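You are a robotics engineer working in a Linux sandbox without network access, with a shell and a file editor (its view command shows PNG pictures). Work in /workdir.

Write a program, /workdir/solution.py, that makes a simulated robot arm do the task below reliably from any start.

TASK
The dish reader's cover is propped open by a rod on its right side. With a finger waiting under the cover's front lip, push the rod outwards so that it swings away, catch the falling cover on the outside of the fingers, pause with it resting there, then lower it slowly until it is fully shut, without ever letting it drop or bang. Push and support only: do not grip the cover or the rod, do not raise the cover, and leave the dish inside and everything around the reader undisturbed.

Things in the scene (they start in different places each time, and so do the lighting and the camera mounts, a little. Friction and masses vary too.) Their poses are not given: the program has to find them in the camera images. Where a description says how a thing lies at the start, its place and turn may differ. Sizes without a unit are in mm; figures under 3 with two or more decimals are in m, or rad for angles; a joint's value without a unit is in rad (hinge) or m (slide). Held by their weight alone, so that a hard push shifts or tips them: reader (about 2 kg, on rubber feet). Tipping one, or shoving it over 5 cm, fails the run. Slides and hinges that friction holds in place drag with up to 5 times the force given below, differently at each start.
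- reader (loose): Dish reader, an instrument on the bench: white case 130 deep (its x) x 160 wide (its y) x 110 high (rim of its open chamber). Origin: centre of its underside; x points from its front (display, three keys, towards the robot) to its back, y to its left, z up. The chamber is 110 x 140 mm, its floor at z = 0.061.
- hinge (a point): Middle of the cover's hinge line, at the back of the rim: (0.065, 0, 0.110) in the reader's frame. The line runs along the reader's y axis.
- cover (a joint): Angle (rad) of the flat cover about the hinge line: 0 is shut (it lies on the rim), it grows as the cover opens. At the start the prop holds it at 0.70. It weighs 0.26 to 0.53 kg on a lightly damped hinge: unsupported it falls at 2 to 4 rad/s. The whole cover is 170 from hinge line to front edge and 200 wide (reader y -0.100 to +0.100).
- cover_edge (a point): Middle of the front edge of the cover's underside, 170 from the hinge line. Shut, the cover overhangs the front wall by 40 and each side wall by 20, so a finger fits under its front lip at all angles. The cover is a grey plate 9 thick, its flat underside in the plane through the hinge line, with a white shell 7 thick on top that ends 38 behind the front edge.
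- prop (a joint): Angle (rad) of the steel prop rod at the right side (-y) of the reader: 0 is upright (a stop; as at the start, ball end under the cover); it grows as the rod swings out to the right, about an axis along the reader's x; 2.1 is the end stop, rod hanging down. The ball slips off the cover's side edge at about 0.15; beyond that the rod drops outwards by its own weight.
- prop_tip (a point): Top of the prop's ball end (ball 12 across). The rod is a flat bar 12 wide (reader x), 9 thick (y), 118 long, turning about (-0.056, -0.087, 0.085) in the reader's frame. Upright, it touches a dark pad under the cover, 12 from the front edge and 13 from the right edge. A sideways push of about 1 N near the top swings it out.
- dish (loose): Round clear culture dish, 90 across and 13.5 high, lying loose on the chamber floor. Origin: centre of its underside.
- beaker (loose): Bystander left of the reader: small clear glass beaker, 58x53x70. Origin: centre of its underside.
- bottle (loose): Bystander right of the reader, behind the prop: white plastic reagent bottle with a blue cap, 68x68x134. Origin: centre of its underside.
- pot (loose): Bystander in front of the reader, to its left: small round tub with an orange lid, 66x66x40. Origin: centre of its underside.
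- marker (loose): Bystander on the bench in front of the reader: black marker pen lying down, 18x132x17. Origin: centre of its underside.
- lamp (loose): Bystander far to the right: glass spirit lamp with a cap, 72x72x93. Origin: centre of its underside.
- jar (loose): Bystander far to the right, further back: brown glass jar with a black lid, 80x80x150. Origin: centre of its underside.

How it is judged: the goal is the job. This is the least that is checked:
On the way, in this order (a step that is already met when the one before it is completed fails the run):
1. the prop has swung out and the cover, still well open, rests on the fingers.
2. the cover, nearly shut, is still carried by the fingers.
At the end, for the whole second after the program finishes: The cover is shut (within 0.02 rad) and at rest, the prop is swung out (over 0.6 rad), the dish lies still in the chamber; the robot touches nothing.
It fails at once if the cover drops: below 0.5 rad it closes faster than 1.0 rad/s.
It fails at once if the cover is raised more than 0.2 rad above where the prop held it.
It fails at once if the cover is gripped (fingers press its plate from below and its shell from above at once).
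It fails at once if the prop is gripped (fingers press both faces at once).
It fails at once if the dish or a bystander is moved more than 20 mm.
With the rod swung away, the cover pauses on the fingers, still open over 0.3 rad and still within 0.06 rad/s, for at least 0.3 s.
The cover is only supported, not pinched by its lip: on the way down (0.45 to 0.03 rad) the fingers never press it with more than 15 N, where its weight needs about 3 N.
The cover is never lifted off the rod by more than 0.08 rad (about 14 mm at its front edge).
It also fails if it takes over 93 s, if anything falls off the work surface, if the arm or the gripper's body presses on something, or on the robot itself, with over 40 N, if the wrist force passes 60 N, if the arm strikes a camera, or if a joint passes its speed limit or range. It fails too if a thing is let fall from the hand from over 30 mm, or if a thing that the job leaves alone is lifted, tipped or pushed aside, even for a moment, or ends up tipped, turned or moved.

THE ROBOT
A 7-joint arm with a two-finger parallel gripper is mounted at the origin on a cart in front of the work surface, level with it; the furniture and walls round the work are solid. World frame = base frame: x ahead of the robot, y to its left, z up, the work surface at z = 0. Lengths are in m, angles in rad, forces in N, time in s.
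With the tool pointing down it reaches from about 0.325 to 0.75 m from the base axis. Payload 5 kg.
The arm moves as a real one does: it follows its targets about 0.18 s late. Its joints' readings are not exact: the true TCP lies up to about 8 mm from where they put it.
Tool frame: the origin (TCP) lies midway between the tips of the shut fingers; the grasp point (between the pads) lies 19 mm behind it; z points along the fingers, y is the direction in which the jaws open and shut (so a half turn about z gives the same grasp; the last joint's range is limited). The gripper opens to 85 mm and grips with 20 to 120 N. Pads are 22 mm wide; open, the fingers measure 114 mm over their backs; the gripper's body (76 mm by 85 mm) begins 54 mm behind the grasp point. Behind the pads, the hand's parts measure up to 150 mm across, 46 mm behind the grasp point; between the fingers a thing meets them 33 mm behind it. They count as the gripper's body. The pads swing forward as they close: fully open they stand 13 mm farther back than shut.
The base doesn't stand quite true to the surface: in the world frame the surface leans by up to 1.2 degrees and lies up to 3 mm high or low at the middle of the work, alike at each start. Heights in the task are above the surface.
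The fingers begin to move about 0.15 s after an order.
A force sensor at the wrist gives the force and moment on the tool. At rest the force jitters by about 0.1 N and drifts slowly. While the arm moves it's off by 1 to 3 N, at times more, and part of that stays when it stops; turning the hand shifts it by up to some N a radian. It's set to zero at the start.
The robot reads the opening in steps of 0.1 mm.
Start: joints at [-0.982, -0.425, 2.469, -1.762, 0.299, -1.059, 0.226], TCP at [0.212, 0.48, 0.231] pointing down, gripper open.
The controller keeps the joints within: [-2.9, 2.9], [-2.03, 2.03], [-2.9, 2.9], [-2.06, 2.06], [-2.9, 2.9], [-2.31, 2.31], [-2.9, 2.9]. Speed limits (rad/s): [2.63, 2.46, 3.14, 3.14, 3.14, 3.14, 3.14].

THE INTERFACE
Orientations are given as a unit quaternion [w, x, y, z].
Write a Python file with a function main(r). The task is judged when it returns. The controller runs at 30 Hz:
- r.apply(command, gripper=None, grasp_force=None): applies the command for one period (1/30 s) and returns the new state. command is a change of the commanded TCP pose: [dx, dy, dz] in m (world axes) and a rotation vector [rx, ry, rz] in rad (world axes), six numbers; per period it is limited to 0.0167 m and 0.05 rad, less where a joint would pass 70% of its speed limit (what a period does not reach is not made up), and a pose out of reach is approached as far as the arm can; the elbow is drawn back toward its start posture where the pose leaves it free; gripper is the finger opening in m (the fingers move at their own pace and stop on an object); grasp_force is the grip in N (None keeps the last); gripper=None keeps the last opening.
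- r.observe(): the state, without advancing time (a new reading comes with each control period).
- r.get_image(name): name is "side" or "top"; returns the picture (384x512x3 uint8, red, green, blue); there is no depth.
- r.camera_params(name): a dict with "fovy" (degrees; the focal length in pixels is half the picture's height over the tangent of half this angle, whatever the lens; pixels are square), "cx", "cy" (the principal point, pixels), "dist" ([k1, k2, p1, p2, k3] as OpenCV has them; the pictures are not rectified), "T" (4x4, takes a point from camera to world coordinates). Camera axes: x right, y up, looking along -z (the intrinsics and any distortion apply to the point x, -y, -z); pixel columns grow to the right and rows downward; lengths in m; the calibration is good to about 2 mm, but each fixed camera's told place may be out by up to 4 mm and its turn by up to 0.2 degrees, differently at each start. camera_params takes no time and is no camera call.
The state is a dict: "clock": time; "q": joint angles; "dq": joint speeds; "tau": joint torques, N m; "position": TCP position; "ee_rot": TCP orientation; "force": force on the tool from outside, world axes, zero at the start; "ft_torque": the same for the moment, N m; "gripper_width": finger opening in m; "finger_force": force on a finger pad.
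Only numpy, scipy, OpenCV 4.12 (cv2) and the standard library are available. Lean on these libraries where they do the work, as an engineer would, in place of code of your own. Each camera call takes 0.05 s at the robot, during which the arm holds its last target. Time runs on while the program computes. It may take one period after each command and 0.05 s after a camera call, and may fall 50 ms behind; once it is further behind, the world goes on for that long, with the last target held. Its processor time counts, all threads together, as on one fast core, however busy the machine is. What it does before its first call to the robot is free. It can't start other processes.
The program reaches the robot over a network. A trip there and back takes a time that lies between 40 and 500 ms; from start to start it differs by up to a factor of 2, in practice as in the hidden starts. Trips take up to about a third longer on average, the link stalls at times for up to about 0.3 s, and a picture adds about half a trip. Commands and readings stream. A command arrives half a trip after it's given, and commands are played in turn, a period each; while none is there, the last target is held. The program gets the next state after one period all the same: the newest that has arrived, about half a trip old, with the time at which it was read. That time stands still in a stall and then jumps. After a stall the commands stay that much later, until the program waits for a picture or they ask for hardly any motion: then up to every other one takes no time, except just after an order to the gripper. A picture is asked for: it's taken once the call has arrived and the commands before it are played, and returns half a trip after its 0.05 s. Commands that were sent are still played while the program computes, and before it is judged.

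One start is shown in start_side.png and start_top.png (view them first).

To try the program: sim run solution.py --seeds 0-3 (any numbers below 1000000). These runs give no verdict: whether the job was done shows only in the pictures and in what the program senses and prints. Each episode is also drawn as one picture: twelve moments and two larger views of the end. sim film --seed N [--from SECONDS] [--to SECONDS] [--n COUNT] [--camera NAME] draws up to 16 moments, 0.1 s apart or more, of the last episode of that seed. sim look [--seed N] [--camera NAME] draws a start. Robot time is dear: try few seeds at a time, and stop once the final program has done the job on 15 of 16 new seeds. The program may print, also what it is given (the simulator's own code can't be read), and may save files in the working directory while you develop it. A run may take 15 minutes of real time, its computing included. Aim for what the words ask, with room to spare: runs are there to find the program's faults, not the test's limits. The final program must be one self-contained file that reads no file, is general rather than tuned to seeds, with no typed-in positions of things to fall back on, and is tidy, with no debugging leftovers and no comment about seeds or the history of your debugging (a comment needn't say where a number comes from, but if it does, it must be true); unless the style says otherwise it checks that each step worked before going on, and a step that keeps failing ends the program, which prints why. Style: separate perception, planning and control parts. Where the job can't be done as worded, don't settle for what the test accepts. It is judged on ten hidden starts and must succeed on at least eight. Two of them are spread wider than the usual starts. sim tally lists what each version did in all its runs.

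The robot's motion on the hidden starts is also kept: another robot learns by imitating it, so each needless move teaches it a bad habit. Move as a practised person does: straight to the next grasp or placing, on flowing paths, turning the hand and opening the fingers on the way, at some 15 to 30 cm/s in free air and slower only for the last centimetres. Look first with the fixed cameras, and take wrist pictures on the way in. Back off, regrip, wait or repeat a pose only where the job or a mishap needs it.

View /workdir/start_side.png

View /workdir/start_top.png

```bash
cd /workdir; ls -la; sim --help; sim run --help; sim look --help; sim film --help; nproc; python3 -c "import cv2,scipy,numpy;print(cv2.__version__,scipy.__version__,numpy.__version__)"; python3 -c "import matplotlib"
```

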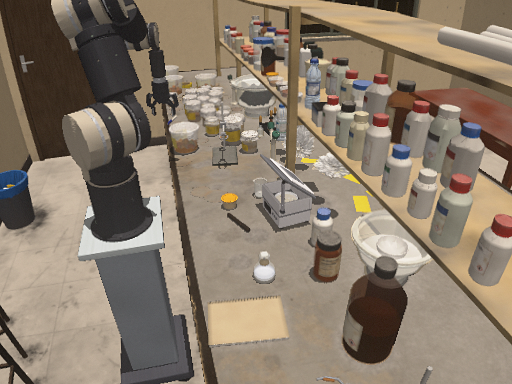

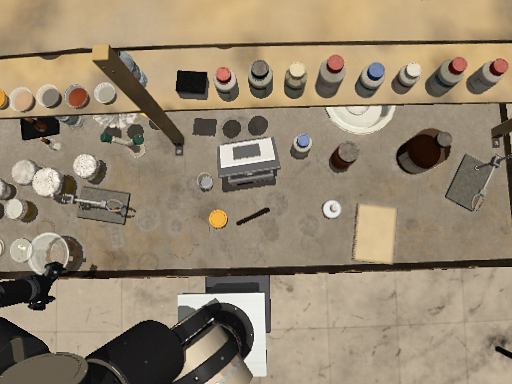

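```text
total 628
drwxr-xr-x  3 agent agent   4096 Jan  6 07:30 .
drwxr-xr-x 23 root  root    4096 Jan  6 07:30 ..
drwxr-xr-x  2 agent agent   4096 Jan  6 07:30 pics
-rw-r--r--  1 agent agent 325561 Jan  1  1970 start_side.png
-rw-r--r--  1 agent agent 299830 Jan  1  1970 start_top.png
usage: sim [-h] {run,look,film,tally} ...

positional arguments:
  {run,look,film,tally}

options:
  -h, --help            show this help message and exit
usage: sim run [-h] [--seeds SEEDS] [--film] program

positional arguments:
  program

options:
  -h, --help     show this help message and exit
  --seeds SEEDS
  --film
usage: sim look [-h] [--seed SEED] [--camera CAMERA]

options:
  -h, --help       show this help message and exit
  --seed SEED
  --camera CAMERA
usage: sim film [-h] [--seed SEED] [--from START] [--to STOP] [--n N]
                [--camera CAMERA]

options:
  -h, --help       show this help message and exit
  --seed SEED
  --from START
  --to STOP
  --n N
  --camera CAMERA
4
4.12.0 1.16.1 2.3.5
Traceback (most recent call last):
  File "<string>", line 1, in <module>
    import matplotlib
ModuleNotFoundError: No module named 'matplotlib'
```

```bash
cd /workdir; python3 -c "
import cv2,numpy as np
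a=cv2.imread('start_side.png')[130:260,220:350];b=cv2.imread('start_top.png')[105:235,185:315]
cv2.imwrite('z.png',np.hstack([cv2.resize(x,None,fx=6,fy=6,interpolation=cv2.INTER_CUBIC) for x in (a,b)]))"; sim look --seed 1; sim look --seed 2 --camera top; ls pics; sim tally
```

View /workdir/z.png

```text
picture: /workdir/pics/look_1.png
picture: /workdir/pics/look_2.png
look_1.png
look_2.png
no runs yet
```

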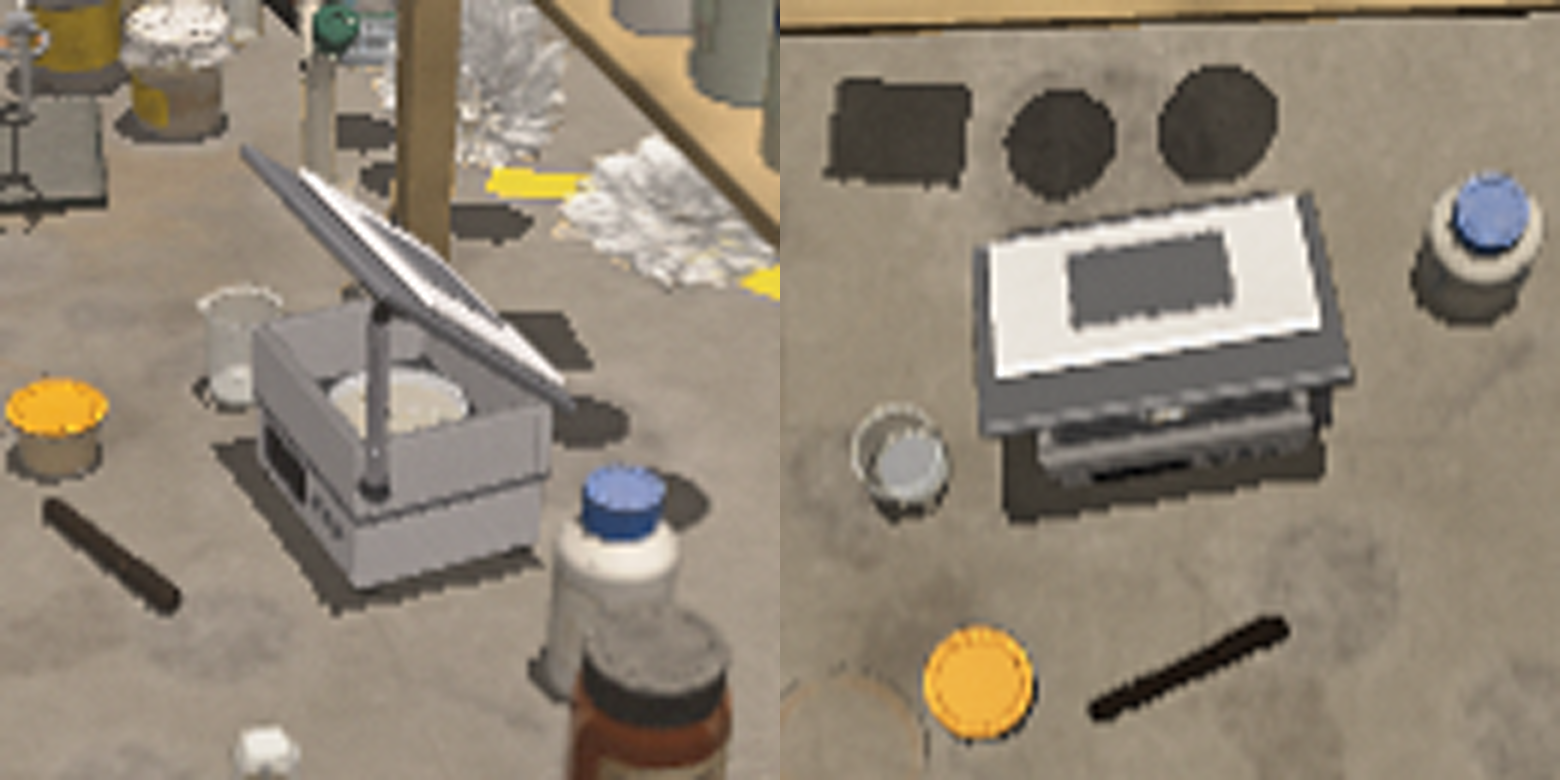

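```bash
cd /workdir; mkdir -p data; cat > grab.py <<'E'
import numpy as np, pickle, time, os
def main(r):
    s=r.observe()
    d={n:(r.get_image(n),r.camera_params(n)) for n in('side','top')}
    d['s']=s
    print(s, r.observe()['clock'], d['side'][1], d['top'][1])
    pickle.dump(d,open('data/g_%d.pkl'%(time.time()*1000),'wb'))
E
time sim run grab.py --seeds 0-5; ls data pics
```

View /workdir/pics/look_1.png

```text
seed 0: ran (2.83 s)
  peaks (forces smoothed over 0.04 s; joint_speed as a share of its limit): {'wrist_N': 0.03, 'joint_speed': 0.0}
  printed:
    {'clock': 0.0, 'q': array([-0.98239327, -0.42488172,  2.46955467, -1.76270327,  0.29894926,
           -1.05869876,  0.22580318]), 'dq': array([-7.64165877e-04, -3.49152364e-04, -5.09822576e-04, -1.07252194e-04,
            4.74503257e-04,  1.48158541e-03,  4.47714753e-05]), 'tau': array([-3.58582421e-01,  6.08426443e+01, -1.16187673e+01,  2.33317942e+01,
           -1.89459804e+00, -4.09647318e-03,  6.42651613e-03]), 'position': array([0.21152093, 0.48023475, 0.23116317]), 'ee_rot': array([ 1.64455197e-04,  8.37565754e-01,  5.46336479e-01, -1.79303271e-04]), 'force': array([0., 0., 0.]), 'ft_torque': array([-0.00144246, -0.00093304, -0.00216969]), 'finger_force': 0.0, 'gripper_width': 0.085442} 1.2833 {'fovy': 53.346859578679094, 'cx': 254.57831157929948, 'cy': 189.33026991345756, 'dist': array([-0.13157662,  0.        ,  0.        ,  0.        ,  0.        ]), 'T': array([[ 0.9602077 ,  0.16739556, -0.22356184,  0.1903044 ],
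           [-0.27839267,  0.50966995, -0.8140848 , -1.2540431 ],
           [-0.02233143,  0.84392847,  0.53599071,  0.84705796],
           [ 0.        ,  0.        ,  0.        ,  1.        ]])} {'fovy': 52.3487780691415, 'cx': 262.4608602287216, 'cy': 194.03170548202155, 'dist': array([-0.07304924,  0.        ,  0.        ,  0.        ,  0.        ]), 'T': array([[ 0.00410488,  0.99224687, -0.1242147 ,  0.33625188],
           [-0.99993458,  0.00539904,  0.01008393, -0.14936432],
           [ 0.01067639,  0.12416518,  0.99220412,  1.44730959],
           [ 0.        ,  0.        ,  0.        ,  1.        ]])}
seed 1: ran (2.98 s)
  peaks (forces smoothed over 0.04 s; joint_speed as a share of its limit): {'wrist_N': 0.03, 'joint_speed': 0.0}
  printed:
    {'clock': 0.0, 'q': array([-0.98239118, -0.4248798 ,  2.46955175, -1.76270535,  0.29894985,
           -1.05869322,  0.22579904]), 'dq': array([-6.51229932e-04, -6.23354986e-05,  9.63646181e-04,  5.60871322e-04,
            5.71448234e-04,  8.95359685e-04,  2.66033578e-04]), 'tau': array([-3.57655999e-01,  6.08495377e+01, -1.16154534e+01,  2.33400001e+01,
           -1.88845743e+00, -1.44890248e-03,  6.31858312e-03]), 'position': array([0.21152134, 0.48023606, 0.2311635 ]), 'ee_rot': array([ 1.62137263e-04,  8.37565004e-01,  5.46337630e-01, -1.77558488e-04]), 'force': array([0., 0., 0.]), 'ft_torque': array([ 0.00214107, -0.00489868,  0.00144932]), 'finger_force': 0.0, 'gripper_width': 0.085442} 1.3833 {'fovy': 53.346859578679094, 'cx': 254.57831157929948, 'cy': 189.33026991345756, 'dist': array([-0.13157662,  0.        ,  0.        ,  0.        ,  0.        ]), 'T': array([[ 0.96523396,  0.15694428, -0.20902604,  0.20797284],
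           [-0.26109341,  0.54098192, -0.79948033, -1.2486476 ],
           [-0.01239455,  0.82626089,  0.56315124,  0.86986566],
           [ 0.        ,  0.        ,  0.        ,  1.        ]])} {'fovy': 52.3487780691415, 'cx': 262.4608602287216, 'cy': 194.03170548202155, 'dist': array([-0.07304924,  0.        ,  0.        ,  0.        ,  0.        ]), 'T': array([[-0.01922555,  0.99484418, -0.09957631,  0.33848396],
           [-0.99970893, -0.01767605,  0.01641997, -0.16083432],
           [ 0.0145752 ,  0.09986301,  0.99489444,  1.44449806],
           [ 0.        ,  0.        ,  0.        ,  1.        ]])}
seed 2: ran (2.65 s)
  peaks (forces smoothed over 0.04 s; joint_speed as a share of its limit): {'wrist_N': 0.03, 'joint_speed': 0.0}
  printed:
    {'clock': 0.0, 'q': array([-0.98238836, -0.42487973,  2.4695531 , -1.76270346,  0.29894757,
           -1.05869154,  0.22580044]), 'dq': array([ 4.89577622e-04,  2.45806214e-04,  5.92620141e-04, -6.70289291e-04,
            4.76109252e-04,  5.01292267e-04,  2.73008601e-05]), 'tau': array([-3.58706782e-01,  6.08432103e+01, -1.16257562e+01,  2.33317190e+01,
           -1.89270950e+00, -3.62862402e-03, -1.02984822e-03]), 'position': array([0.21152017, 0.48023837, 0.23116399]), 'ee_rot': array([ 1.61444050e-04,  8.37563843e-01,  5.46339411e-01, -1.76009979e-04]), 'force': array([0., 0., 0.]), 'ft_torque': array([ 0.00053922,  0.00281316, -0.00153215]), 'finger_force': 0.0, 'gripper_width': 0.085442} 1.1417 {'fovy': 53.346859578679094, 'cx': 254.57831157929948, 'cy': 189.33026991345756, 'dist': array([-0.13157662,  0.        ,  0.        ,  0.        ,  0.        ]), 'T': array([[ 0.96382272,  0.1569736 , -0.21541834,  0.21246603],
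           [-0.26584457,  0.50761053, -0.81954757, -1.25497734],
           [-0.01929871,  0.84716636,  0.53097714,  0.86462505],
           [ 0.        ,  0.        ,  0.        ,  1.        ]])} {'fovy': 52.3487780691415, 'cx': 262.4608602287216, 'cy': 194.03170548202155, 'dist': array([-0.07304924,  0.        ,  0.        ,  0.        ,  0.        ]), 'T': array([[-0.02894031,  0.99240733, -0.11954144,  0.32316825],
           [-0.99957742, -0.02840614,  0.00617042, -0.16717366],
           [ 0.00272786,  0.11966949,  0.99281004,  1.47128331],
           [ 0.        ,  0.        ,  0.        ,  1.        ]])}
seed 3: ran (2.43 s)
  peaks (forces smoothed over 0.04 s; joint_speed as a share of its limit): {'wrist_N': 0.03, 'joint_speed': 0.0}
  printed:
    {'clock': 0.0, 'q': array([-0.98239039, -0.4248801 ,  2.469551  , -1.7627037 ,  0.29895267,
           -1.05869432,  0.2258011 ]), 'dq': array([ 8.64432928e-05,  3.98230468e-04, -2.26203061e-05, -4.90471581e-04,
            1.01941092e-04, -1.60780195e-04, -7.34140955e-05]), 'tau': array([-3.51708125e-01,  6.08461540e+01, -1.16221572e+01,  2.33254235e+01,
           -1.89288872e+00,  3.72511794e-04,  7.75727722e-03]), 'position': array([0.21152022, 0.48023672, 0.2311638 ]), 'ee_rot': array([ 1.61182590e-04,  8.37565797e-01,  5.46336414e-01, -1.78209007e-04]), 'force': array([0., 0., 0.]), 'ft_torque': array([-0.00142498, -0.00198098, -0.00302926]), 'finger_force': 0.0, 'gripper_width': 0.085442} 0.9583 {'fovy': 53.346859578679094, 'cx': 254.57831157929948, 'cy': 189.33026991345756, 'dist': array([-0.13157662,  0.        ,  0.        ,  0.        ,  0.        ]), 'T': array([[ 0.96616084,  0.12277289, -0.22684807,  0.19005026],
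           [-0.25709363,  0.5295588 , -0.80837512, -1.25835768],
           [ 0.02088284,  0.83934158,  0.5432031 ,  0.86114004],
           [ 0.        ,  0.        ,  0.        ,  1.        ]])} {'fovy': 52.3487780691415, 'cx': 262.4608602287216, 'cy': 194.03170548202155, 'dist': array([-0.07304924,  0.        ,  0.        ,  0.        ,  0.        ]), 'T': array([[-0.01252519,  0.99417277, -0.10706827,  0.33862209],
           [-0.99991558, -0.01208282,  0.00477943, -0.1677646 ],
           [ 0.00345789,  0.1071191 ,  0.99424018,  1.46653109],
           [ 0.        ,  0.        ,  0.        ,  1.        ]])}
seed 4: ran (2.9 s)
  peaks (forces smoothed over 0.04 s; joint_speed as a share of its limit): {'wrist_N': 0.03, 'joint_speed': 0.0}
  printed:
    {'clock': 0.0, 'q': array([-0.98239068, -0.42487971,  2.4695525 , -1.76270202,  0.29895029,
           -1.05869447,  0.22579656]), 'dq': array([-2.15153322e-04, -3.72259633e-04, -2.24769561e-04,  7.48913381e-05,
            3.98144904e-04,  1.54427650e-04, -7.54165255e-05]), 'tau': array([-3.56232945e-01,  6.08376314e+01, -1.16246763e+01,  2.33329832e+01,
           -1.89602464e+00,  5.44647271e-03, -2.69978747e-03]), 'position': array([0.21152037, 0.48023763, 0.23116431]), 'ee_rot': array([ 1.61098501e-04,  8.37563826e-01,  5.46339436e-01, -1.77353186e-04]), 'force': array([0., 0., 0.]), 'ft_torque': array([ 0.00562659, -0.00404125,  0.00604232]), 'finger_force': 0.0, 'gripper_width': 0.085442} 1.3417 {'fovy': 53.346859578679094, 'cx': 254.57831157929948, 'cy': 189.33026991345756, 'dist': array([-0.13157662,  0.        ,  0.        ,  0.        ,  0.        ]), 'T': array([[ 0.96415682,  0.13204556, -0.23014256,  0.19708567],
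           [-0.26487314,  0.53003767, -0.80554472, -1.24668404],
           [ 0.01561562,  0.83763002,  0.54601475,  0.87042267],
           [ 0.        ,  0.        ,  0.        ,  1.        ]])} {'fovy': 52.3487780691415, 'cx': 262.4608602287216, 'cy': 194.03170548202155, 'dist': array([-0.07304924,  0.        ,  0.        ,  0.        ,  0.        ]), 'T': array([[-0.03137533,  0.99152465, -0.12607321,  0.34024822],
           [-0.99941475, -0.02940195,  0.0174835 , -0.16235886],
           [ 0.01362852,  0.12654798,  0.99186686,  1.44197191],
           [ 0.        ,  0.        ,  0.        ,  1.        ]])}
seed 5: ran (2.71 s)
  peaks (forces smoothed over 0.04 s; joint_speed as a share of its limit): {'wrist_N': 0.03, 'joint_speed': 0.0}
  printed:
    {'clock': 0.0, 'q': array([-0.98239023, -0.42488193,  2.46955196, -1.76270689,  0.29895069,
           -1.0586971 ,  0.22579592]), 'dq': array([-0.00037066, -0.0007139 ,  0.00036464, -0.00011929,  0.00044236,
           -0.00066493, -0.00052319]), 'tau': array([-3.53357701e-01,  6.08359571e+01, -1.16183583e+01,  2.33222505e+01,
           -1.89726858e+00, -5.34060305e-03,  9.23963198e-03]), 'position': array([0.21152048, 0.48023379, 0.2311624 ]), 'ee_rot': array([ 1.64955461e-04,  8.37564059e-01,  5.46339077e-01, -1.79629318e-04]), 'force': array([0., 0., 0.]), 'ft_torque': array([-0.00047551,  0.00127279,  0.0020403 ]), 'finger_force': 0.0, 'gripper_width': 0.085442} 1.1917 {'fovy': 53.346859578679094, 'cx': 254.57831157929948, 'cy': 189.33026991345756, 'dist': array([-0.13157662,  0.        ,  0.        ,  0.        ,  0.        ]), 'T': array([[ 0.96932546,  0.14851122, -0.19583813,  0.21993457],
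           [-0.24484174,  0.51388766, -0.82217516, -1.25877592],
           [-0.02146343,  0.84490466,  0.53448614,  0.85464784],
           [ 0.        ,  0.        ,  0.        ,  1.        ]])} {'fovy': 52.3487780691415, 'cx': 262.4608602287216, 'cy': 194.03170548202155, 'dist': array([-0.07304924,  0.        ,  0.        ,  0.        ,  0.        ]), 'T': array([[-0.01837481,  0.99116256, -0.13137406,  0.31422196],
           [-0.99978054, -0.01689232,  0.01239016, -0.16155932],
           [ 0.01006145,  0.1315729 ,  0.99125544,  1.47154869],
           [ 0.        ,  0.        ,  0.        ,  1.        ]])}
6 run
data:
g_1799220737630.pkl
g_1799220738241.pkl
g_1799220738585.pkl
g_1799220738637.pkl
g_1799220743243.pkl
g_1799220743284.pkl

pics:
look_1.png
look_2.png

real	0m10.586s
user	0m0.022s
sys	0m0.004s
```

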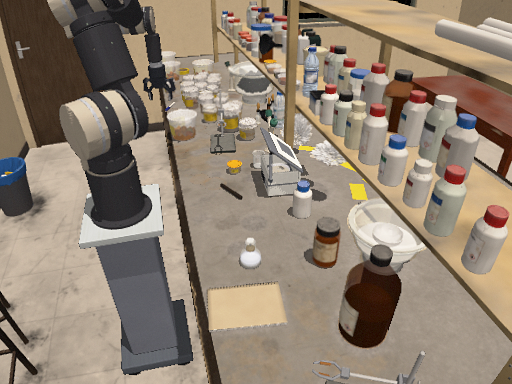

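```bash
cd /workdir; python3 -c "
import cv2,numpy as np,glob,pickle
A=[];B=[]
for f in sorted(glob.glob('data/g_*')):
    d=pickle.load(open(f,'rb'))
    A.append(cv2.resize(d['side'][0][120:250,215:345,::-1],None,fx=4,fy=4,interpolation=cv2.INTER_CUBIC))
    B.append(cv2.resize(d['top'][0][105:235,175:305,::-1],None,fx=4,fy=4,interpolation=cv2.INTER_CUBIC))
cv2.imwrite('z.png',np.vstack([np.hstack(A[:3]),np.hstack(A[3:])]))
cv2.imwrite('z2.png',np.vstack([np.hstack(B[:3]),np.hstack(B[3:])]))"
```

View /workdir/z.png

View /workdir/z2.png

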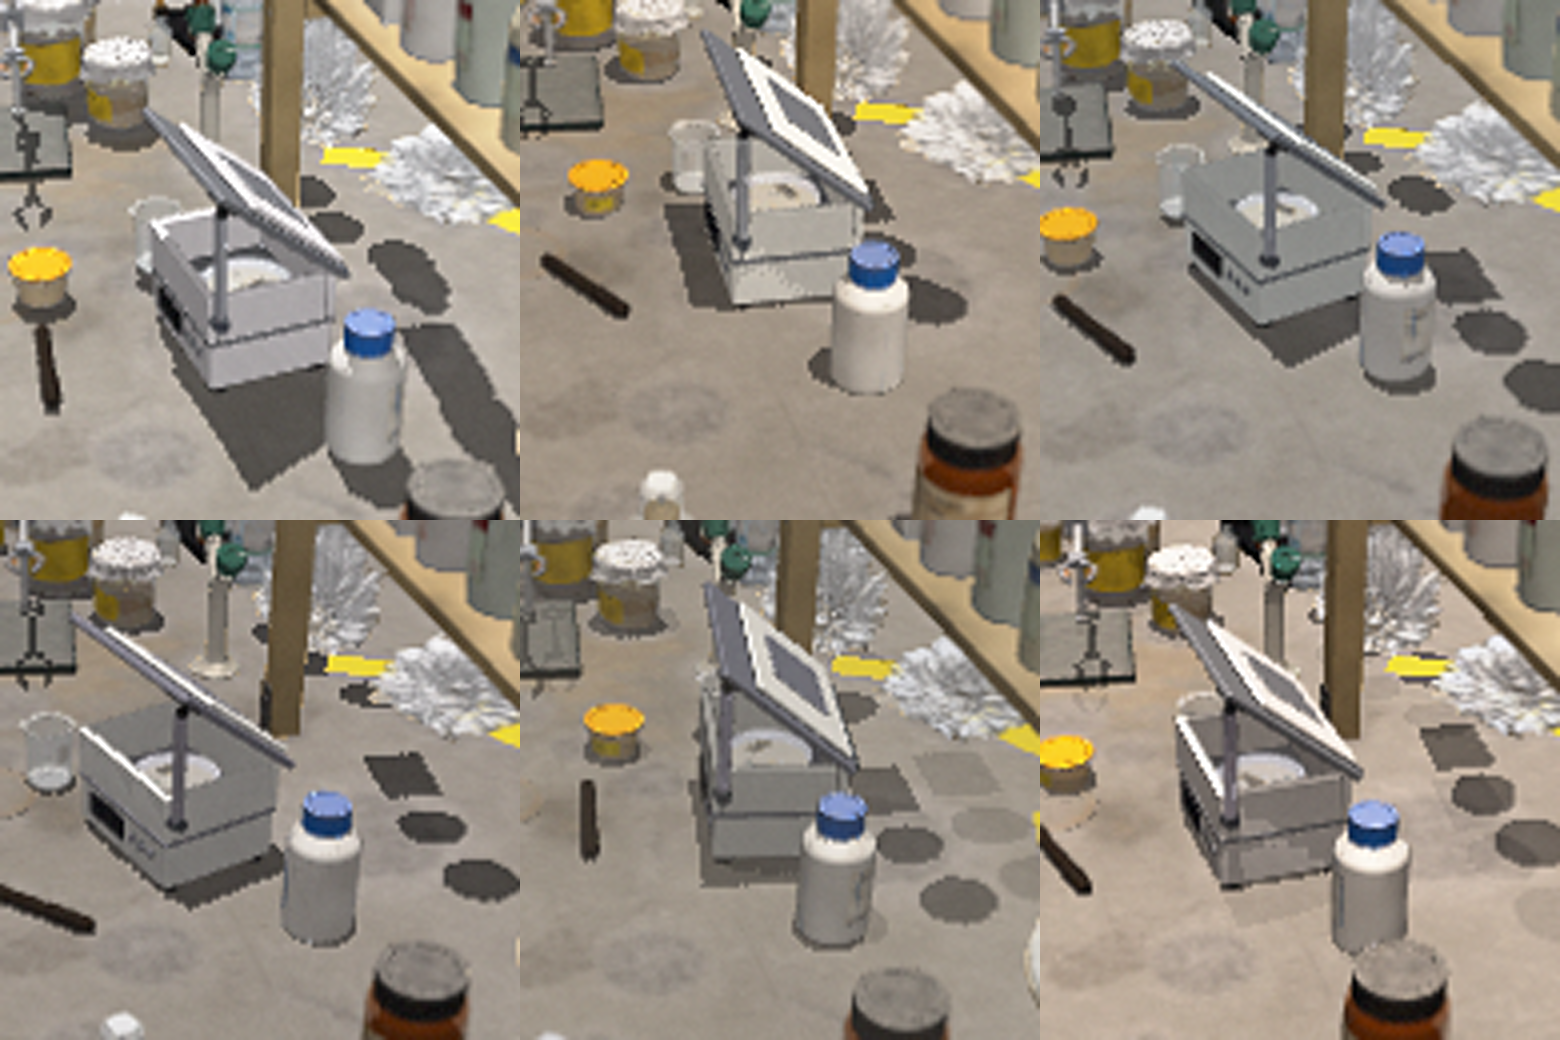

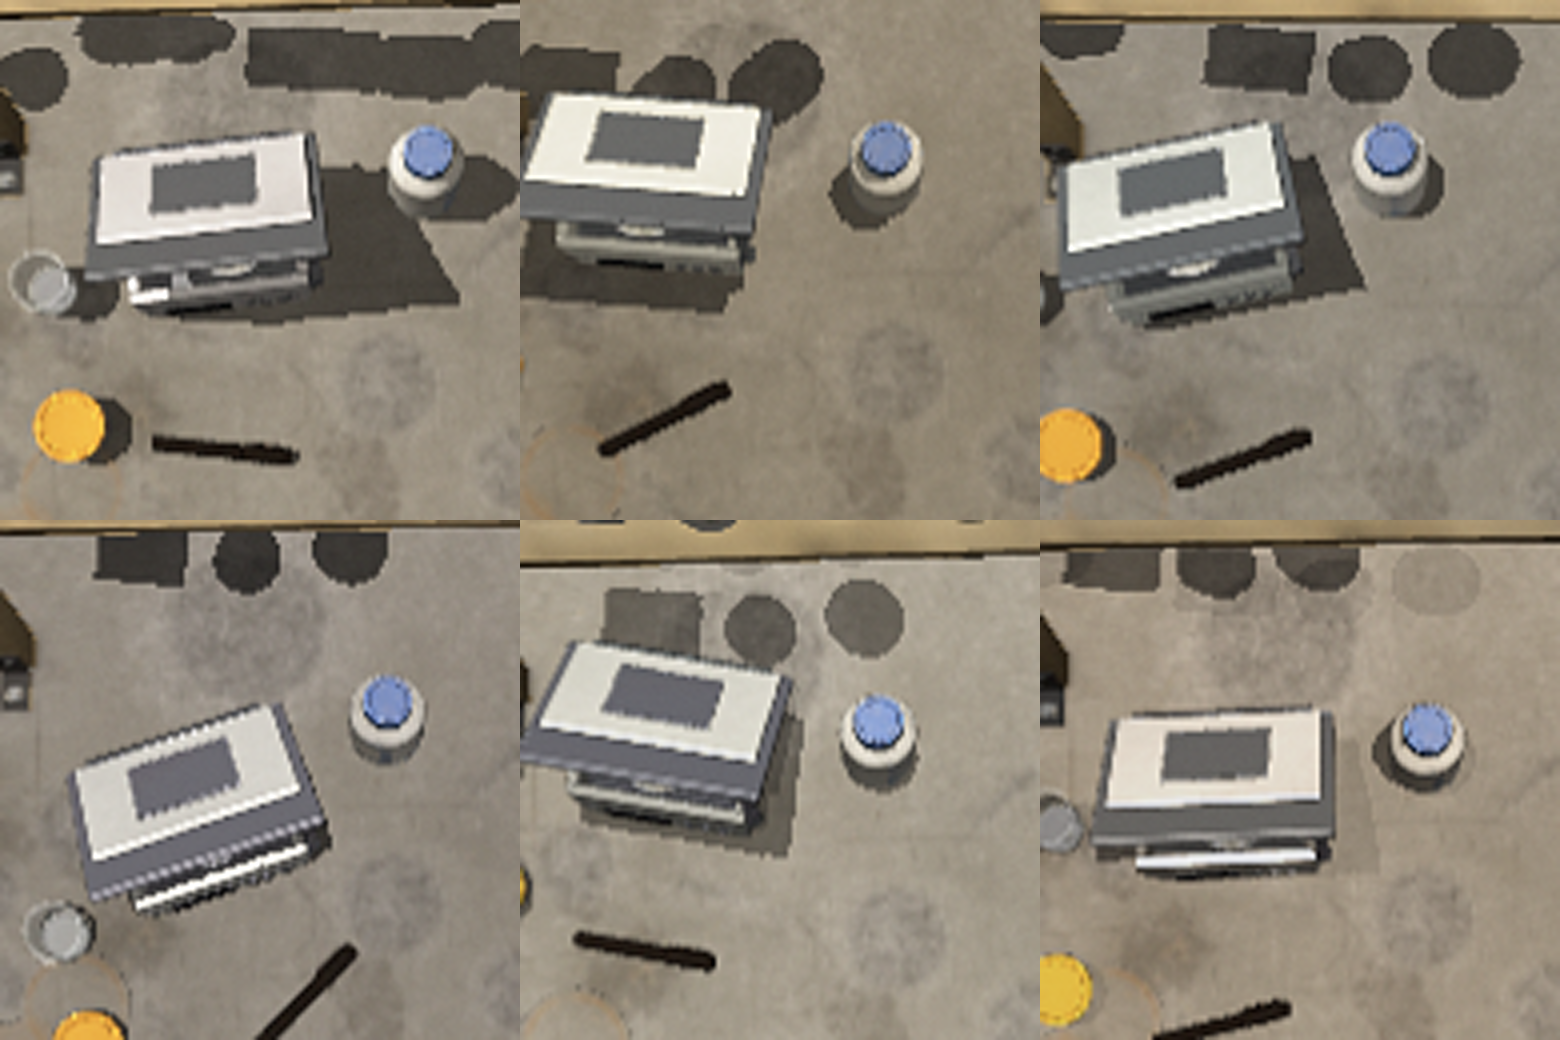

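```bash
cd /workdir; cat > m0.py <<'E'
import cv2,numpy as np,glob,pickle
from scipy.spatial.transform import Rotation as R
class Cam:
    def __init__(s,p):
        f=192/np.tan(np.radians(p['fovy'])/2); s.K=np.array([[f,0,p['cx']],[0,f,p['cy']],[0,0,1]]); s.d=np.array(p['dist'],float)
        T=np.array(p['T']); s.o=T[:3,3]; s.R=T[:3,:3]@np.diag([1,-1,-1])
    def proj(s,P):
        return cv2.projectPoints((np.asarray(P,float).reshape(-1,3)-s.o)@s.R,np.zeros(3),np.zeros(3),s.K,s.d)[0][:,0]
    def hit(s,px,z):
        u=cv2.undistortPoints(np.array(px,float).reshape(-1,1,2),s.K,s.d)[:,0]
        d=np.c_[u,np.ones(len(u))]@s.R.T
        return s.o+d*((z-s.o[2])/d[:,2])[:,None]
def cov(a,b,c,ang=.7):
    return np.stack(np.broadcast_arrays(.065-a*np.cos(ang)+c*np.sin(ang),b,.11+a*np.sin(ang)+c*np.cos(ang)),-1)
if __name__=='__main__':
  out=[]
  for f in sorted(glob.glob('data/g_*')):
    d=pickle.load(open(f,'rb')); im,p=d['top']; c=Cam(p)
    g=im.min(2); m=(g>185).astype(np.uint8)
    cs,h=cv2.findContours(m,cv2.RETR_CCOMP,cv2.CHAIN_APPROX_NONE)
    for k,ct in enumerate(cs):
        if h[0,k,3]>=0 and 200<cv2.contourArea(ct)<600:
            P=c.hit(ct[:,0],.168); (x,y),(w,l),a=cv2.minAreaRect(P[:,:2].astype(np.float32))
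            if not .5<x<.75 or abs(y+.1)>.2: continue
            print(x,y,w,l,a)
            yaw=np.radians((a+45)%90-45); Rz=R.from_euler('z',yaw).as_matrix()
            o=np.array([x,y,.168])-Rz@cov(.07,0,.016)
            print(o,yaw)
            A,B=np.meshgrid(np.arange(-.03,.2,.0005),np.arange(.13,-.13,-.0005),indexing='ij')
            uv=c.proj(cov(A,B,.016).reshape(-1,3)@Rz.T+o).reshape(*A.shape,2).astype(np.float32)
            out.append(cv2.remap(im[...,::-1].copy(),uv[...,0],uv[...,1],cv2.INTER_CUBIC))
  cv2.imwrite('z.png',np.vstack([np.hstack(out[:3]),np.hstack(out[3:6])]))
  d=pickle.load(open(sorted(glob.glob('data/g_*'))[0],'rb'));e=pickle.load(open(sorted(glob.glob('data/g_*'))[3],'rb'))
  cv2.imwrite('z2.png',np.hstack([cv2.resize(d['side'][0][140:225,240:315,::-1],None,fx=10,fy=10,interpolation=cv2.INTER_NEAREST),cv2.resize(e['side'][0][135:220,222:297,::-1],None,fx=10,fy=10,interpolation=cv2.INTER_NEAREST)]))
E
python3 m0.py
```

View /workdir/z.png

View /workdir/z2.png

```text
0.6317974328994751 -0.05211315304040909 0.05223914980888367 0.10047677904367447 5.1702985763549805
[ 0.61011747 -0.05407485  0.00066729] 0.09023873346856985
0.6521313190460205 0.003991816192865372 0.10108088701963425 0.05239589512348175 84.24730682373047
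[0.63047242 0.00617378 0.00066729] -0.10040343678291384
0.6433265805244446 0.022173848003149033 0.05104242265224457 0.09919317066669464 12.429240226745605
[0.62206825 0.01748853 0.00066729] 0.2169311654780374
0.5651183724403381 -0.032112497836351395 0.056332316249608994 0.09989330172538757 18.016090393066406
[ 0.54441716 -0.03884516  0.00066729] 0.3144400956959282
0.6602430939674377 -0.01507531851530075 0.10352349281311035 0.05436686798930168 78.63734436035156
[ 0.63890123 -0.01078652  0.00066729] -0.19831575268216758
0.5961353778839111 -0.030263032764196396 0.09877559542655945 0.05556934326887131 88.99943542480469
[ 0.57437017 -0.02988291  0.00066729] -0.01746314621597659
```

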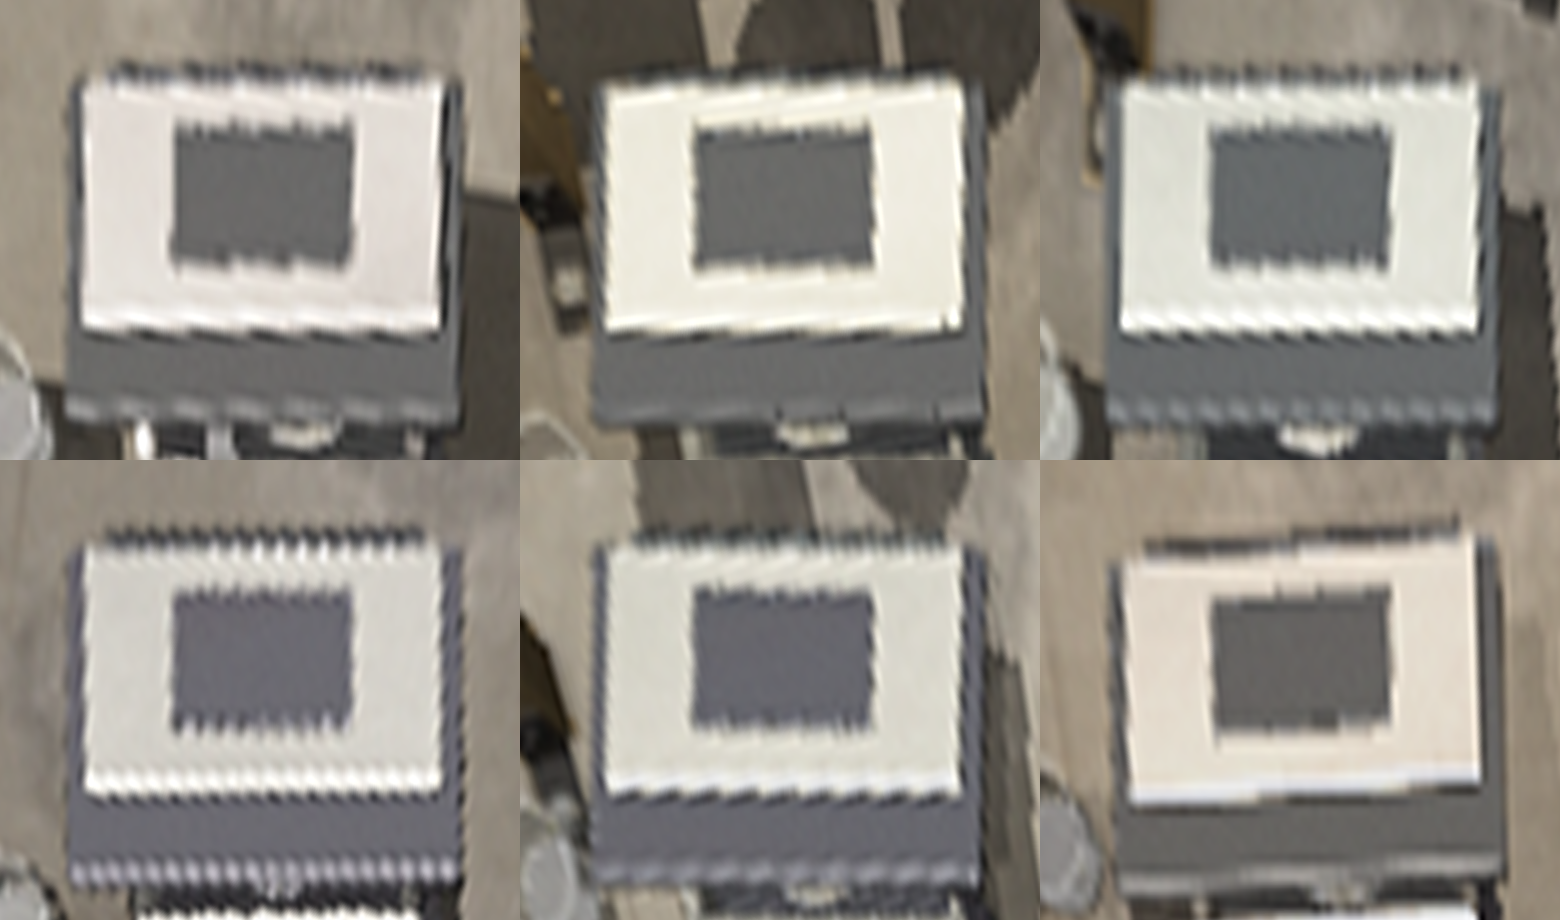

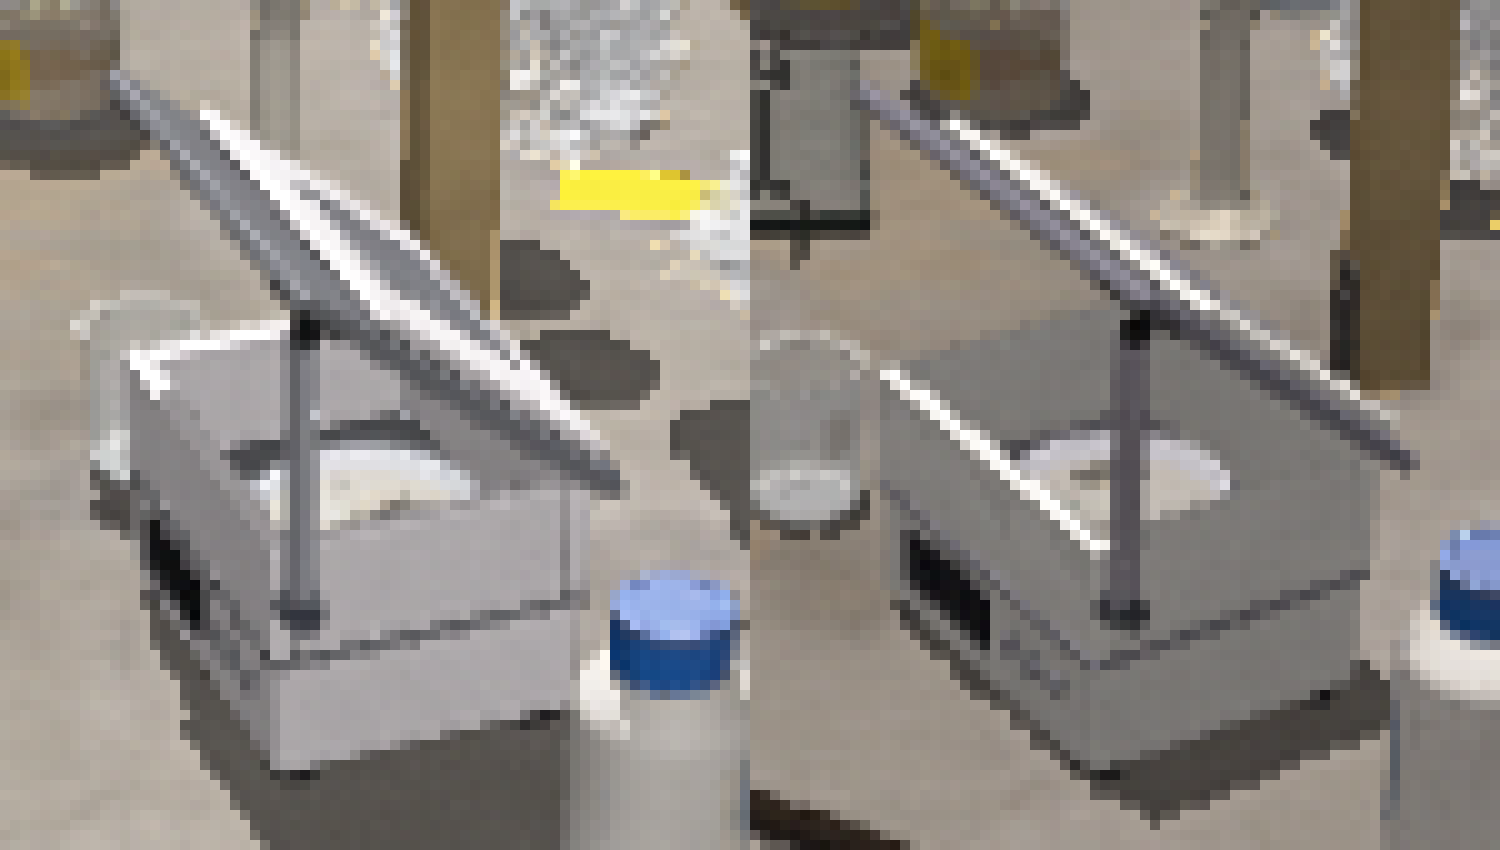

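```bash
cd /workdir; cat > ex1.py <<'E'
import numpy as np, pickle, time
from scipy.spatial.transform import Rotation as R
def main(r):
    s=r.observe(); L=[]; I=[]
    p=s['position'].copy(); Q=R.from_quat(s['ee_rot'],scalar_first=True)
    def ori(yaw,pitch): return R.from_euler('z',yaw)*R.from_euler('y',-(np.pi/2-pitch))*R.from_euler('x',np.pi)
    def go(p1,Q1,T,g=0):
        nonlocal p,Q
        n=int(T*30); dp=np.array(p1)-p; dr=(Q1*Q.inv()).as_rotvec(); u=np.linspace(0,1,n+1); u=np.diff(u*u*(3-2*u))
        for k in u: L.append(r.apply(np.r_[dp*k,dr*k],gripper=g))
        p=np.array(p1);Q=Q1
        for k in range(20): L.append(r.apply(np.zeros(6)))
        I.append(({n:(r.get_image(n),r.camera_params(n)) for n in('side','top')},r.observe()))
        s=r.observe(); print(s['position'].round(4),p,s['q'].round(2),s['force'].round(2),(R.from_quat(s['ee_rot'],scalar_first=True)*Q.inv()).magnitude())
    go([.42,.1,.33],ori(0,1.1),3)
    go([.46,-.05,.25],ori(0,.6),2)
    go([.46,-.05,.22],ori(-.4,.4),1.5)
    pickle.dump((L,I),open('data/ex1.pkl','wb'))
E
sim run ex1.py --seeds 0 --film
```

```text
seed 0: ran (14.27 s)
  peaks (forces smoothed over 0.04 s; joint_speed as a share of its limit): {'wrist_N': 0.97, 'joint_speed': 0.56}
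  printed:
    [0.4197 0.101  0.3299] [0.42 0.1  0.33] [-1.76 -1.37  0.81 -2.06  1.34 -1.79 -0.79] [ 1.47 -1.39  0.98] 0.0024366733391558387
    [ 0.5501 -0.0146  0.3697] [ 0.46 -0.05  0.25] [-2.55 -1.66  0.36 -2.06  2.09 -2.31 -0.77] [ 1.24 -1.47  1.62] 0.14596908857327456
    [ 0.5558 -0.0127  0.3461] [ 0.46 -0.05  0.22] [-2.56 -1.95 -0.02 -2.04  2.03 -2.17 -0.12] [ 1.02 -2.05  1.82] 0.1545009232610537
seed 0 drawn, picture: /workdir/pics/film_7_0.png
1 run
```

View /workdir/pics/film_7_0.png

```bash
cd /workdir; cat > idk.py <<'E'
import numpy as np,pickle
from scipy.spatial.transform import Rotation as R
from scipy.optimize import least_squares
L,I=pickle.load(open('data/ex1.pkl','rb'))
q=np.array([s['q'] for s in L])[::3];P=np.array([s['position'] for s in L])[::3];Q=R.from_quat([s['ee_rot'] for s in L][::3],scalar_first=True)
import itertools
def rot(ax,q):
    r=R.identity(len(q))
    for i in range(7): r=r*R.from_rotvec(np.outer(q[:,i],ax[i]))
    return r
res=[]
c=[np.array(v,float) for v in[(0,1,0),(0,-1,0),(1,0,0),(-1,0,0)]];z=[np.array([0,0,1.]),np.array([0,0,-1.])]
for ax in itertools.product(z,c,z,c,z,c,z):
    e=rot(ax,q[::10]).inv()*Q[::10]; res.append(((e*e[0].inv()).magnitude().max(),ax,e[0].as_rotvec()))
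res.sort(key=lambda a:a[0])
for a in res[:5]:print(a)
ax=res[0][1]
r=R.identity(len(q));M=[r.as_matrix()]
for i in range(7): r=r*R.from_rotvec(np.outer(q[:,i],ax[i]));M.append(r.as_matrix())
A=np.concatenate(M,2).reshape(-1,24);x=np.linalg.lstsq(A,P.ravel(),rcond=1e-6)[0];print(x.reshape(8,3).round(4),abs(A@x-P.ravel()).max())
np.set_printoptions(suppress=True,linewidth=200)
for s in L[::6]:print(round(s['clock'],2),s['q'].round(2),s['position'].round(3),s['force'].round(1),s['gripper_width'])
E
python3 idk.py
```

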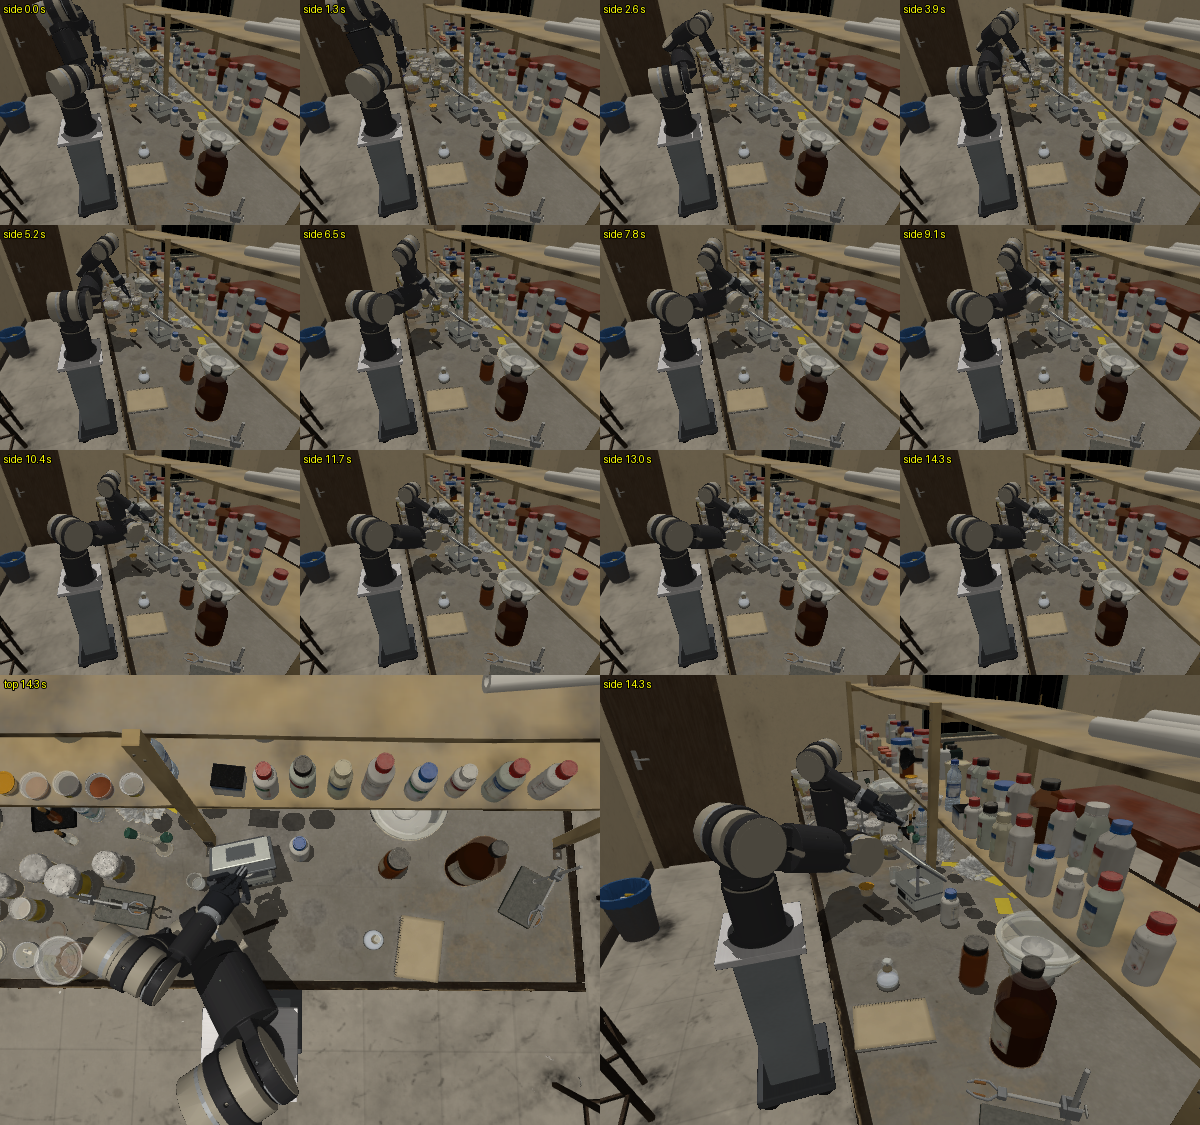

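```text
(np.float64(1.1257633067401794e-15), (array([0., 0., 1.]), array([0., 1., 0.]), array([0., 0., 1.]), array([ 0., -1.,  0.]), array([0., 0., 1.]), array([ 0., -1.,  0.]), array([0., 0., 1.])), array([ 4.40082923e-16,  3.68601910e-16, -3.14137448e+00]))
(np.float64(0.8377235494318092), (array([0., 0., 1.]), array([-1.,  0.,  0.]), array([0., 0., 1.]), array([-1.,  0.,  0.]), array([ 0.,  0., -1.]), array([1., 0., 0.]), array([ 0.,  0., -1.])), array([ 2.78733036, -0.1394357 ,  0.1913391 ]))
(np.float64(0.8644560397956389), (array([0., 0., 1.]), array([0., 1., 0.]), array([0., 0., 1.]), array([ 0., -1.,  0.]), array([0., 0., 1.]), array([1., 0., 0.]), array([ 0.,  0., -1.])), array([-1.09467314,  1.09491199, -1.68028271]))
(np.float64(0.9921749556874522), (array([0., 0., 1.]), array([-1.,  0.,  0.]), array([0., 0., 1.]), array([-1.,  0.,  0.]), array([ 0.,  0., -1.]), array([ 0., -1.,  0.]), array([0., 0., 1.])), array([ 1.26057002, -1.15048245,  1.00222441]))
(np.float64(1.126712163580203), (array([0., 0., 1.]), array([ 0., -1.,  0.]), array([ 0.,  0., -1.]), array([ 0., -1.,  0.]), array([0., 0., 1.]), array([0., 1., 0.]), array([0., 0., 1.])), array([-1.67444262,  2.35765474, -0.4380947 ]))
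[[-0.     -0.      0.1813]
 [-0.      0.0552  0.1813]
 [ 0.      0.0553  0.2106]
 [-0.     -0.0478  0.2106]
 [ 0.     -0.0478  0.1701]
 [ 0.     -0.0346  0.1701]
 [-0.     -0.0346  0.1865]
 [-0.      0.      0.1865]] 1.4432899320127035e-15
0.0 [-0.98 -0.42  2.47 -1.76  0.3  -1.06  0.23] [0.212 0.48  0.231] [0. 0. 0.] 0.085442
0.0 [-0.98 -0.42  2.47 -1.76  0.3  -1.06  0.23] [0.212 0.48  0.231] [0. 0. 0.] 0.085442
0.21 [-0.98 -0.42  2.47 -1.76  0.3  -1.06  0.23] [0.212 0.48  0.231] [-0.  0.  0.] 0.085442
0.38 [-0.98 -0.42  2.47 -1.76  0.3  -1.06  0.23] [0.212 0.48  0.231] [-0.3  0.3  0.3] 0.085442
0.61 [-0.97 -0.41  2.45 -1.79  0.29 -1.05  0.24] [0.216 0.474 0.232] [-0.8  0.4 -0.2] 0.056644
0.81 [-0.92 -0.37  2.41 -1.84  0.26 -1.03  0.29] [0.222 0.463 0.236] [-1.4  0.1 -0.4] 0.025585
0.97 [-0.86 -0.31  2.34 -1.9   0.22 -1.01  0.34] [0.231 0.447 0.24 ] [-1.4 -0.7 -1.2] 0.00119
1.22 [-0.63 -0.19  2.08 -2.02  0.14 -0.97  0.42] [0.247 0.417 0.249] [ 1.8  0.5 -0.5] 0.0
1.38 [-0.52 -0.28  1.83 -2.05  0.27 -0.96  0.27] [0.251 0.394 0.252] [0.9 2.2 0.3] 0.0
1.57 [-0.58 -0.53  1.64 -2.06  0.52 -0.99  0.02] [0.273 0.357 0.261] [-0.3  0.4 -0.1] 0.0
1.77 [-0.73 -0.77  1.47 -2.06  0.78 -1.1  -0.25] [0.295 0.318 0.272] [ 0.1  1.4 -0.6] 0.0
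2.02 [-0.97 -1.05  1.26 -2.06  1.03 -1.32 -0.52] [0.321 0.273 0.285] [ 1.3 -1.   0.7] 0.0
2.2 [-1.17 -1.21  1.12 -2.06  1.15 -1.49 -0.65] [0.342 0.24  0.294] [-0.3 -1.8  1. ] 0.0
2.4 [-1.35 -1.31  0.99 -2.06  1.23 -1.63 -0.74] [0.361 0.208 0.303] [ 1.4 -1.2 -0.5] 0.0
2.61 [-1.51 -1.36  0.9  -2.06  1.28 -1.73 -0.79] [0.38  0.174 0.312] [ 1.  -1.7  0.1] 0.0
2.8 [-1.62 -1.38  0.85 -2.06  1.31 -1.77 -0.8 ] [0.394 0.147 0.319] [ 2.6 -1.3 -0.7] 0.0
2.98 [-1.68 -1.38  0.82 -2.06  1.33 -1.79 -0.8 ] [0.405 0.128 0.324] [ 2.  -1.8  1.1] 0.0
3.17 [-1.73 -1.38  0.81 -2.06  1.34 -1.79 -0.79] [0.414 0.112 0.328] [ 1.3 -1.8  0.2] 0.0
3.36 [-1.75 -1.37  0.81 -2.06  1.34 -1.79 -0.79] [0.418 0.104 0.329] [ 1.6 -2.4  0.6] 0.0
5.11 [-1.76 -1.37  0.81 -2.06  1.34 -1.79 -0.79] [0.42  0.101 0.33 ] [ 1.4 -1.5  1. ] 0.0
5.31 [-1.76 -1.37  0.81 -2.06  1.34 -1.79 -0.79] [0.42  0.101 0.33 ] [ 1.4 -1.4  0.8] 0.0
5.51 [-1.76 -1.37  0.81 -2.06  1.34 -1.79 -0.79] [0.42  0.101 0.33 ] [ 1.2 -1.6  1.1] 0.0
5.72 [-1.81 -1.4   0.77 -2.06  1.38 -1.86 -0.82] [0.419 0.104 0.33 ] [ 1.7 -1.8  1.4] 0.0
5.92 [-2.01 -1.51  0.6  -2.06  1.48 -2.1  -0.89] [0.422 0.096 0.327] [ 1.8 -1.2  2.2] 0.0
6.11 [-2.21 -1.6   0.46 -2.06  1.58 -2.27 -0.92] [0.434 0.069 0.321] [ 1.8 -1.9  0.8] 0.0
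6.28 [-2.26 -1.6   0.43 -2.06  1.64 -2.3  -0.92] [0.447 0.063 0.327] [-0.3 -1.7  1.6] 0.0
6.52 [-2.32 -1.6   0.41 -2.06  1.72 -2.31 -0.91] [0.469 0.049 0.339] [-0.7 -2.8  0.5] 0.0
6.71 [-2.37 -1.61  0.4  -2.06  1.8  -2.31 -0.89] [0.489 0.034 0.347] [ 3.  -1.6  2.8] 0.0
6.91 [-2.43 -1.62  0.39 -2.06  1.89 -2.31 -0.86] [0.508 0.018 0.354] [ 0.2 -0.8  2.5] 0.0
7.1 [-2.48 -1.63  0.37 -2.06  1.97 -2.31 -0.82] [0.526 0.004 0.361] [ 1.7 -1.2  2.6] 0.0
7.31 [-2.52 -1.65  0.36 -2.06  2.04 -2.31 -0.79] [ 0.54  -0.008  0.366] [ 1.5 -1.3  1.7] 0.0
7.49 [-2.55 -1.66  0.36 -2.06  2.08 -2.31 -0.77] [ 0.547 -0.014  0.368] [ 1.2 -1.4  2.2] 0.0
9.12 [-2.55 -1.66  0.36 -2.06  2.09 -2.31 -0.77] [ 0.55  -0.015  0.37 ] [ 1.2 -1.4  1.7] 0.0
9.36 [-2.55 -1.66  0.36 -2.06  2.09 -2.31 -0.77] [ 0.55  -0.015  0.37 ] [ 1.1 -1.4  1.6] 0.0
9.56 [-2.55 -1.66  0.36 -2.06  2.09 -2.31 -0.77] [ 0.55  -0.015  0.37 ] [ 1.3 -1.3  1.7] 0.0
9.78 [-2.55 -1.66  0.35 -2.06  2.09 -2.31 -0.75] [ 0.55  -0.014  0.37 ] [ 1.1 -1.5  1.7] 0.0
9.97 [-2.56 -1.68  0.32 -2.06  2.1  -2.31 -0.71] [ 0.552 -0.014  0.37 ] [ 0.1 -1.3  1.5] 0.0
10.15 [-2.57 -1.71  0.26 -2.06  2.11 -2.31 -0.63] [ 0.553 -0.013  0.369] [ 1.2 -0.7  1. ] 0.0
10.38 [-2.59 -1.76  0.16 -2.06  2.13 -2.31 -0.49] [ 0.555 -0.013  0.365] [ 1.1 -2.3  1.4] 0.0
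10.57 [-2.6  -1.82  0.08 -2.06  2.13 -2.29 -0.36] [ 0.556 -0.014  0.359] [ 1.1 -2.2  2.1] 0.0
10.76 [-2.59 -1.87  0.03 -2.06  2.1  -2.25 -0.26] [ 0.556 -0.014  0.353] [ 0.4 -2.8  2.8] 0.0
10.97 [-2.57 -1.92 -0.   -2.06  2.06 -2.2  -0.18] [ 0.555 -0.013  0.348] [ 1.2 -1.7  1.5] 0.0
11.18 [-2.56 -1.95 -0.02 -2.05  2.04 -2.18 -0.13] [ 0.555 -0.013  0.345] [ 0.3 -1.8  1.4] 0.0
```

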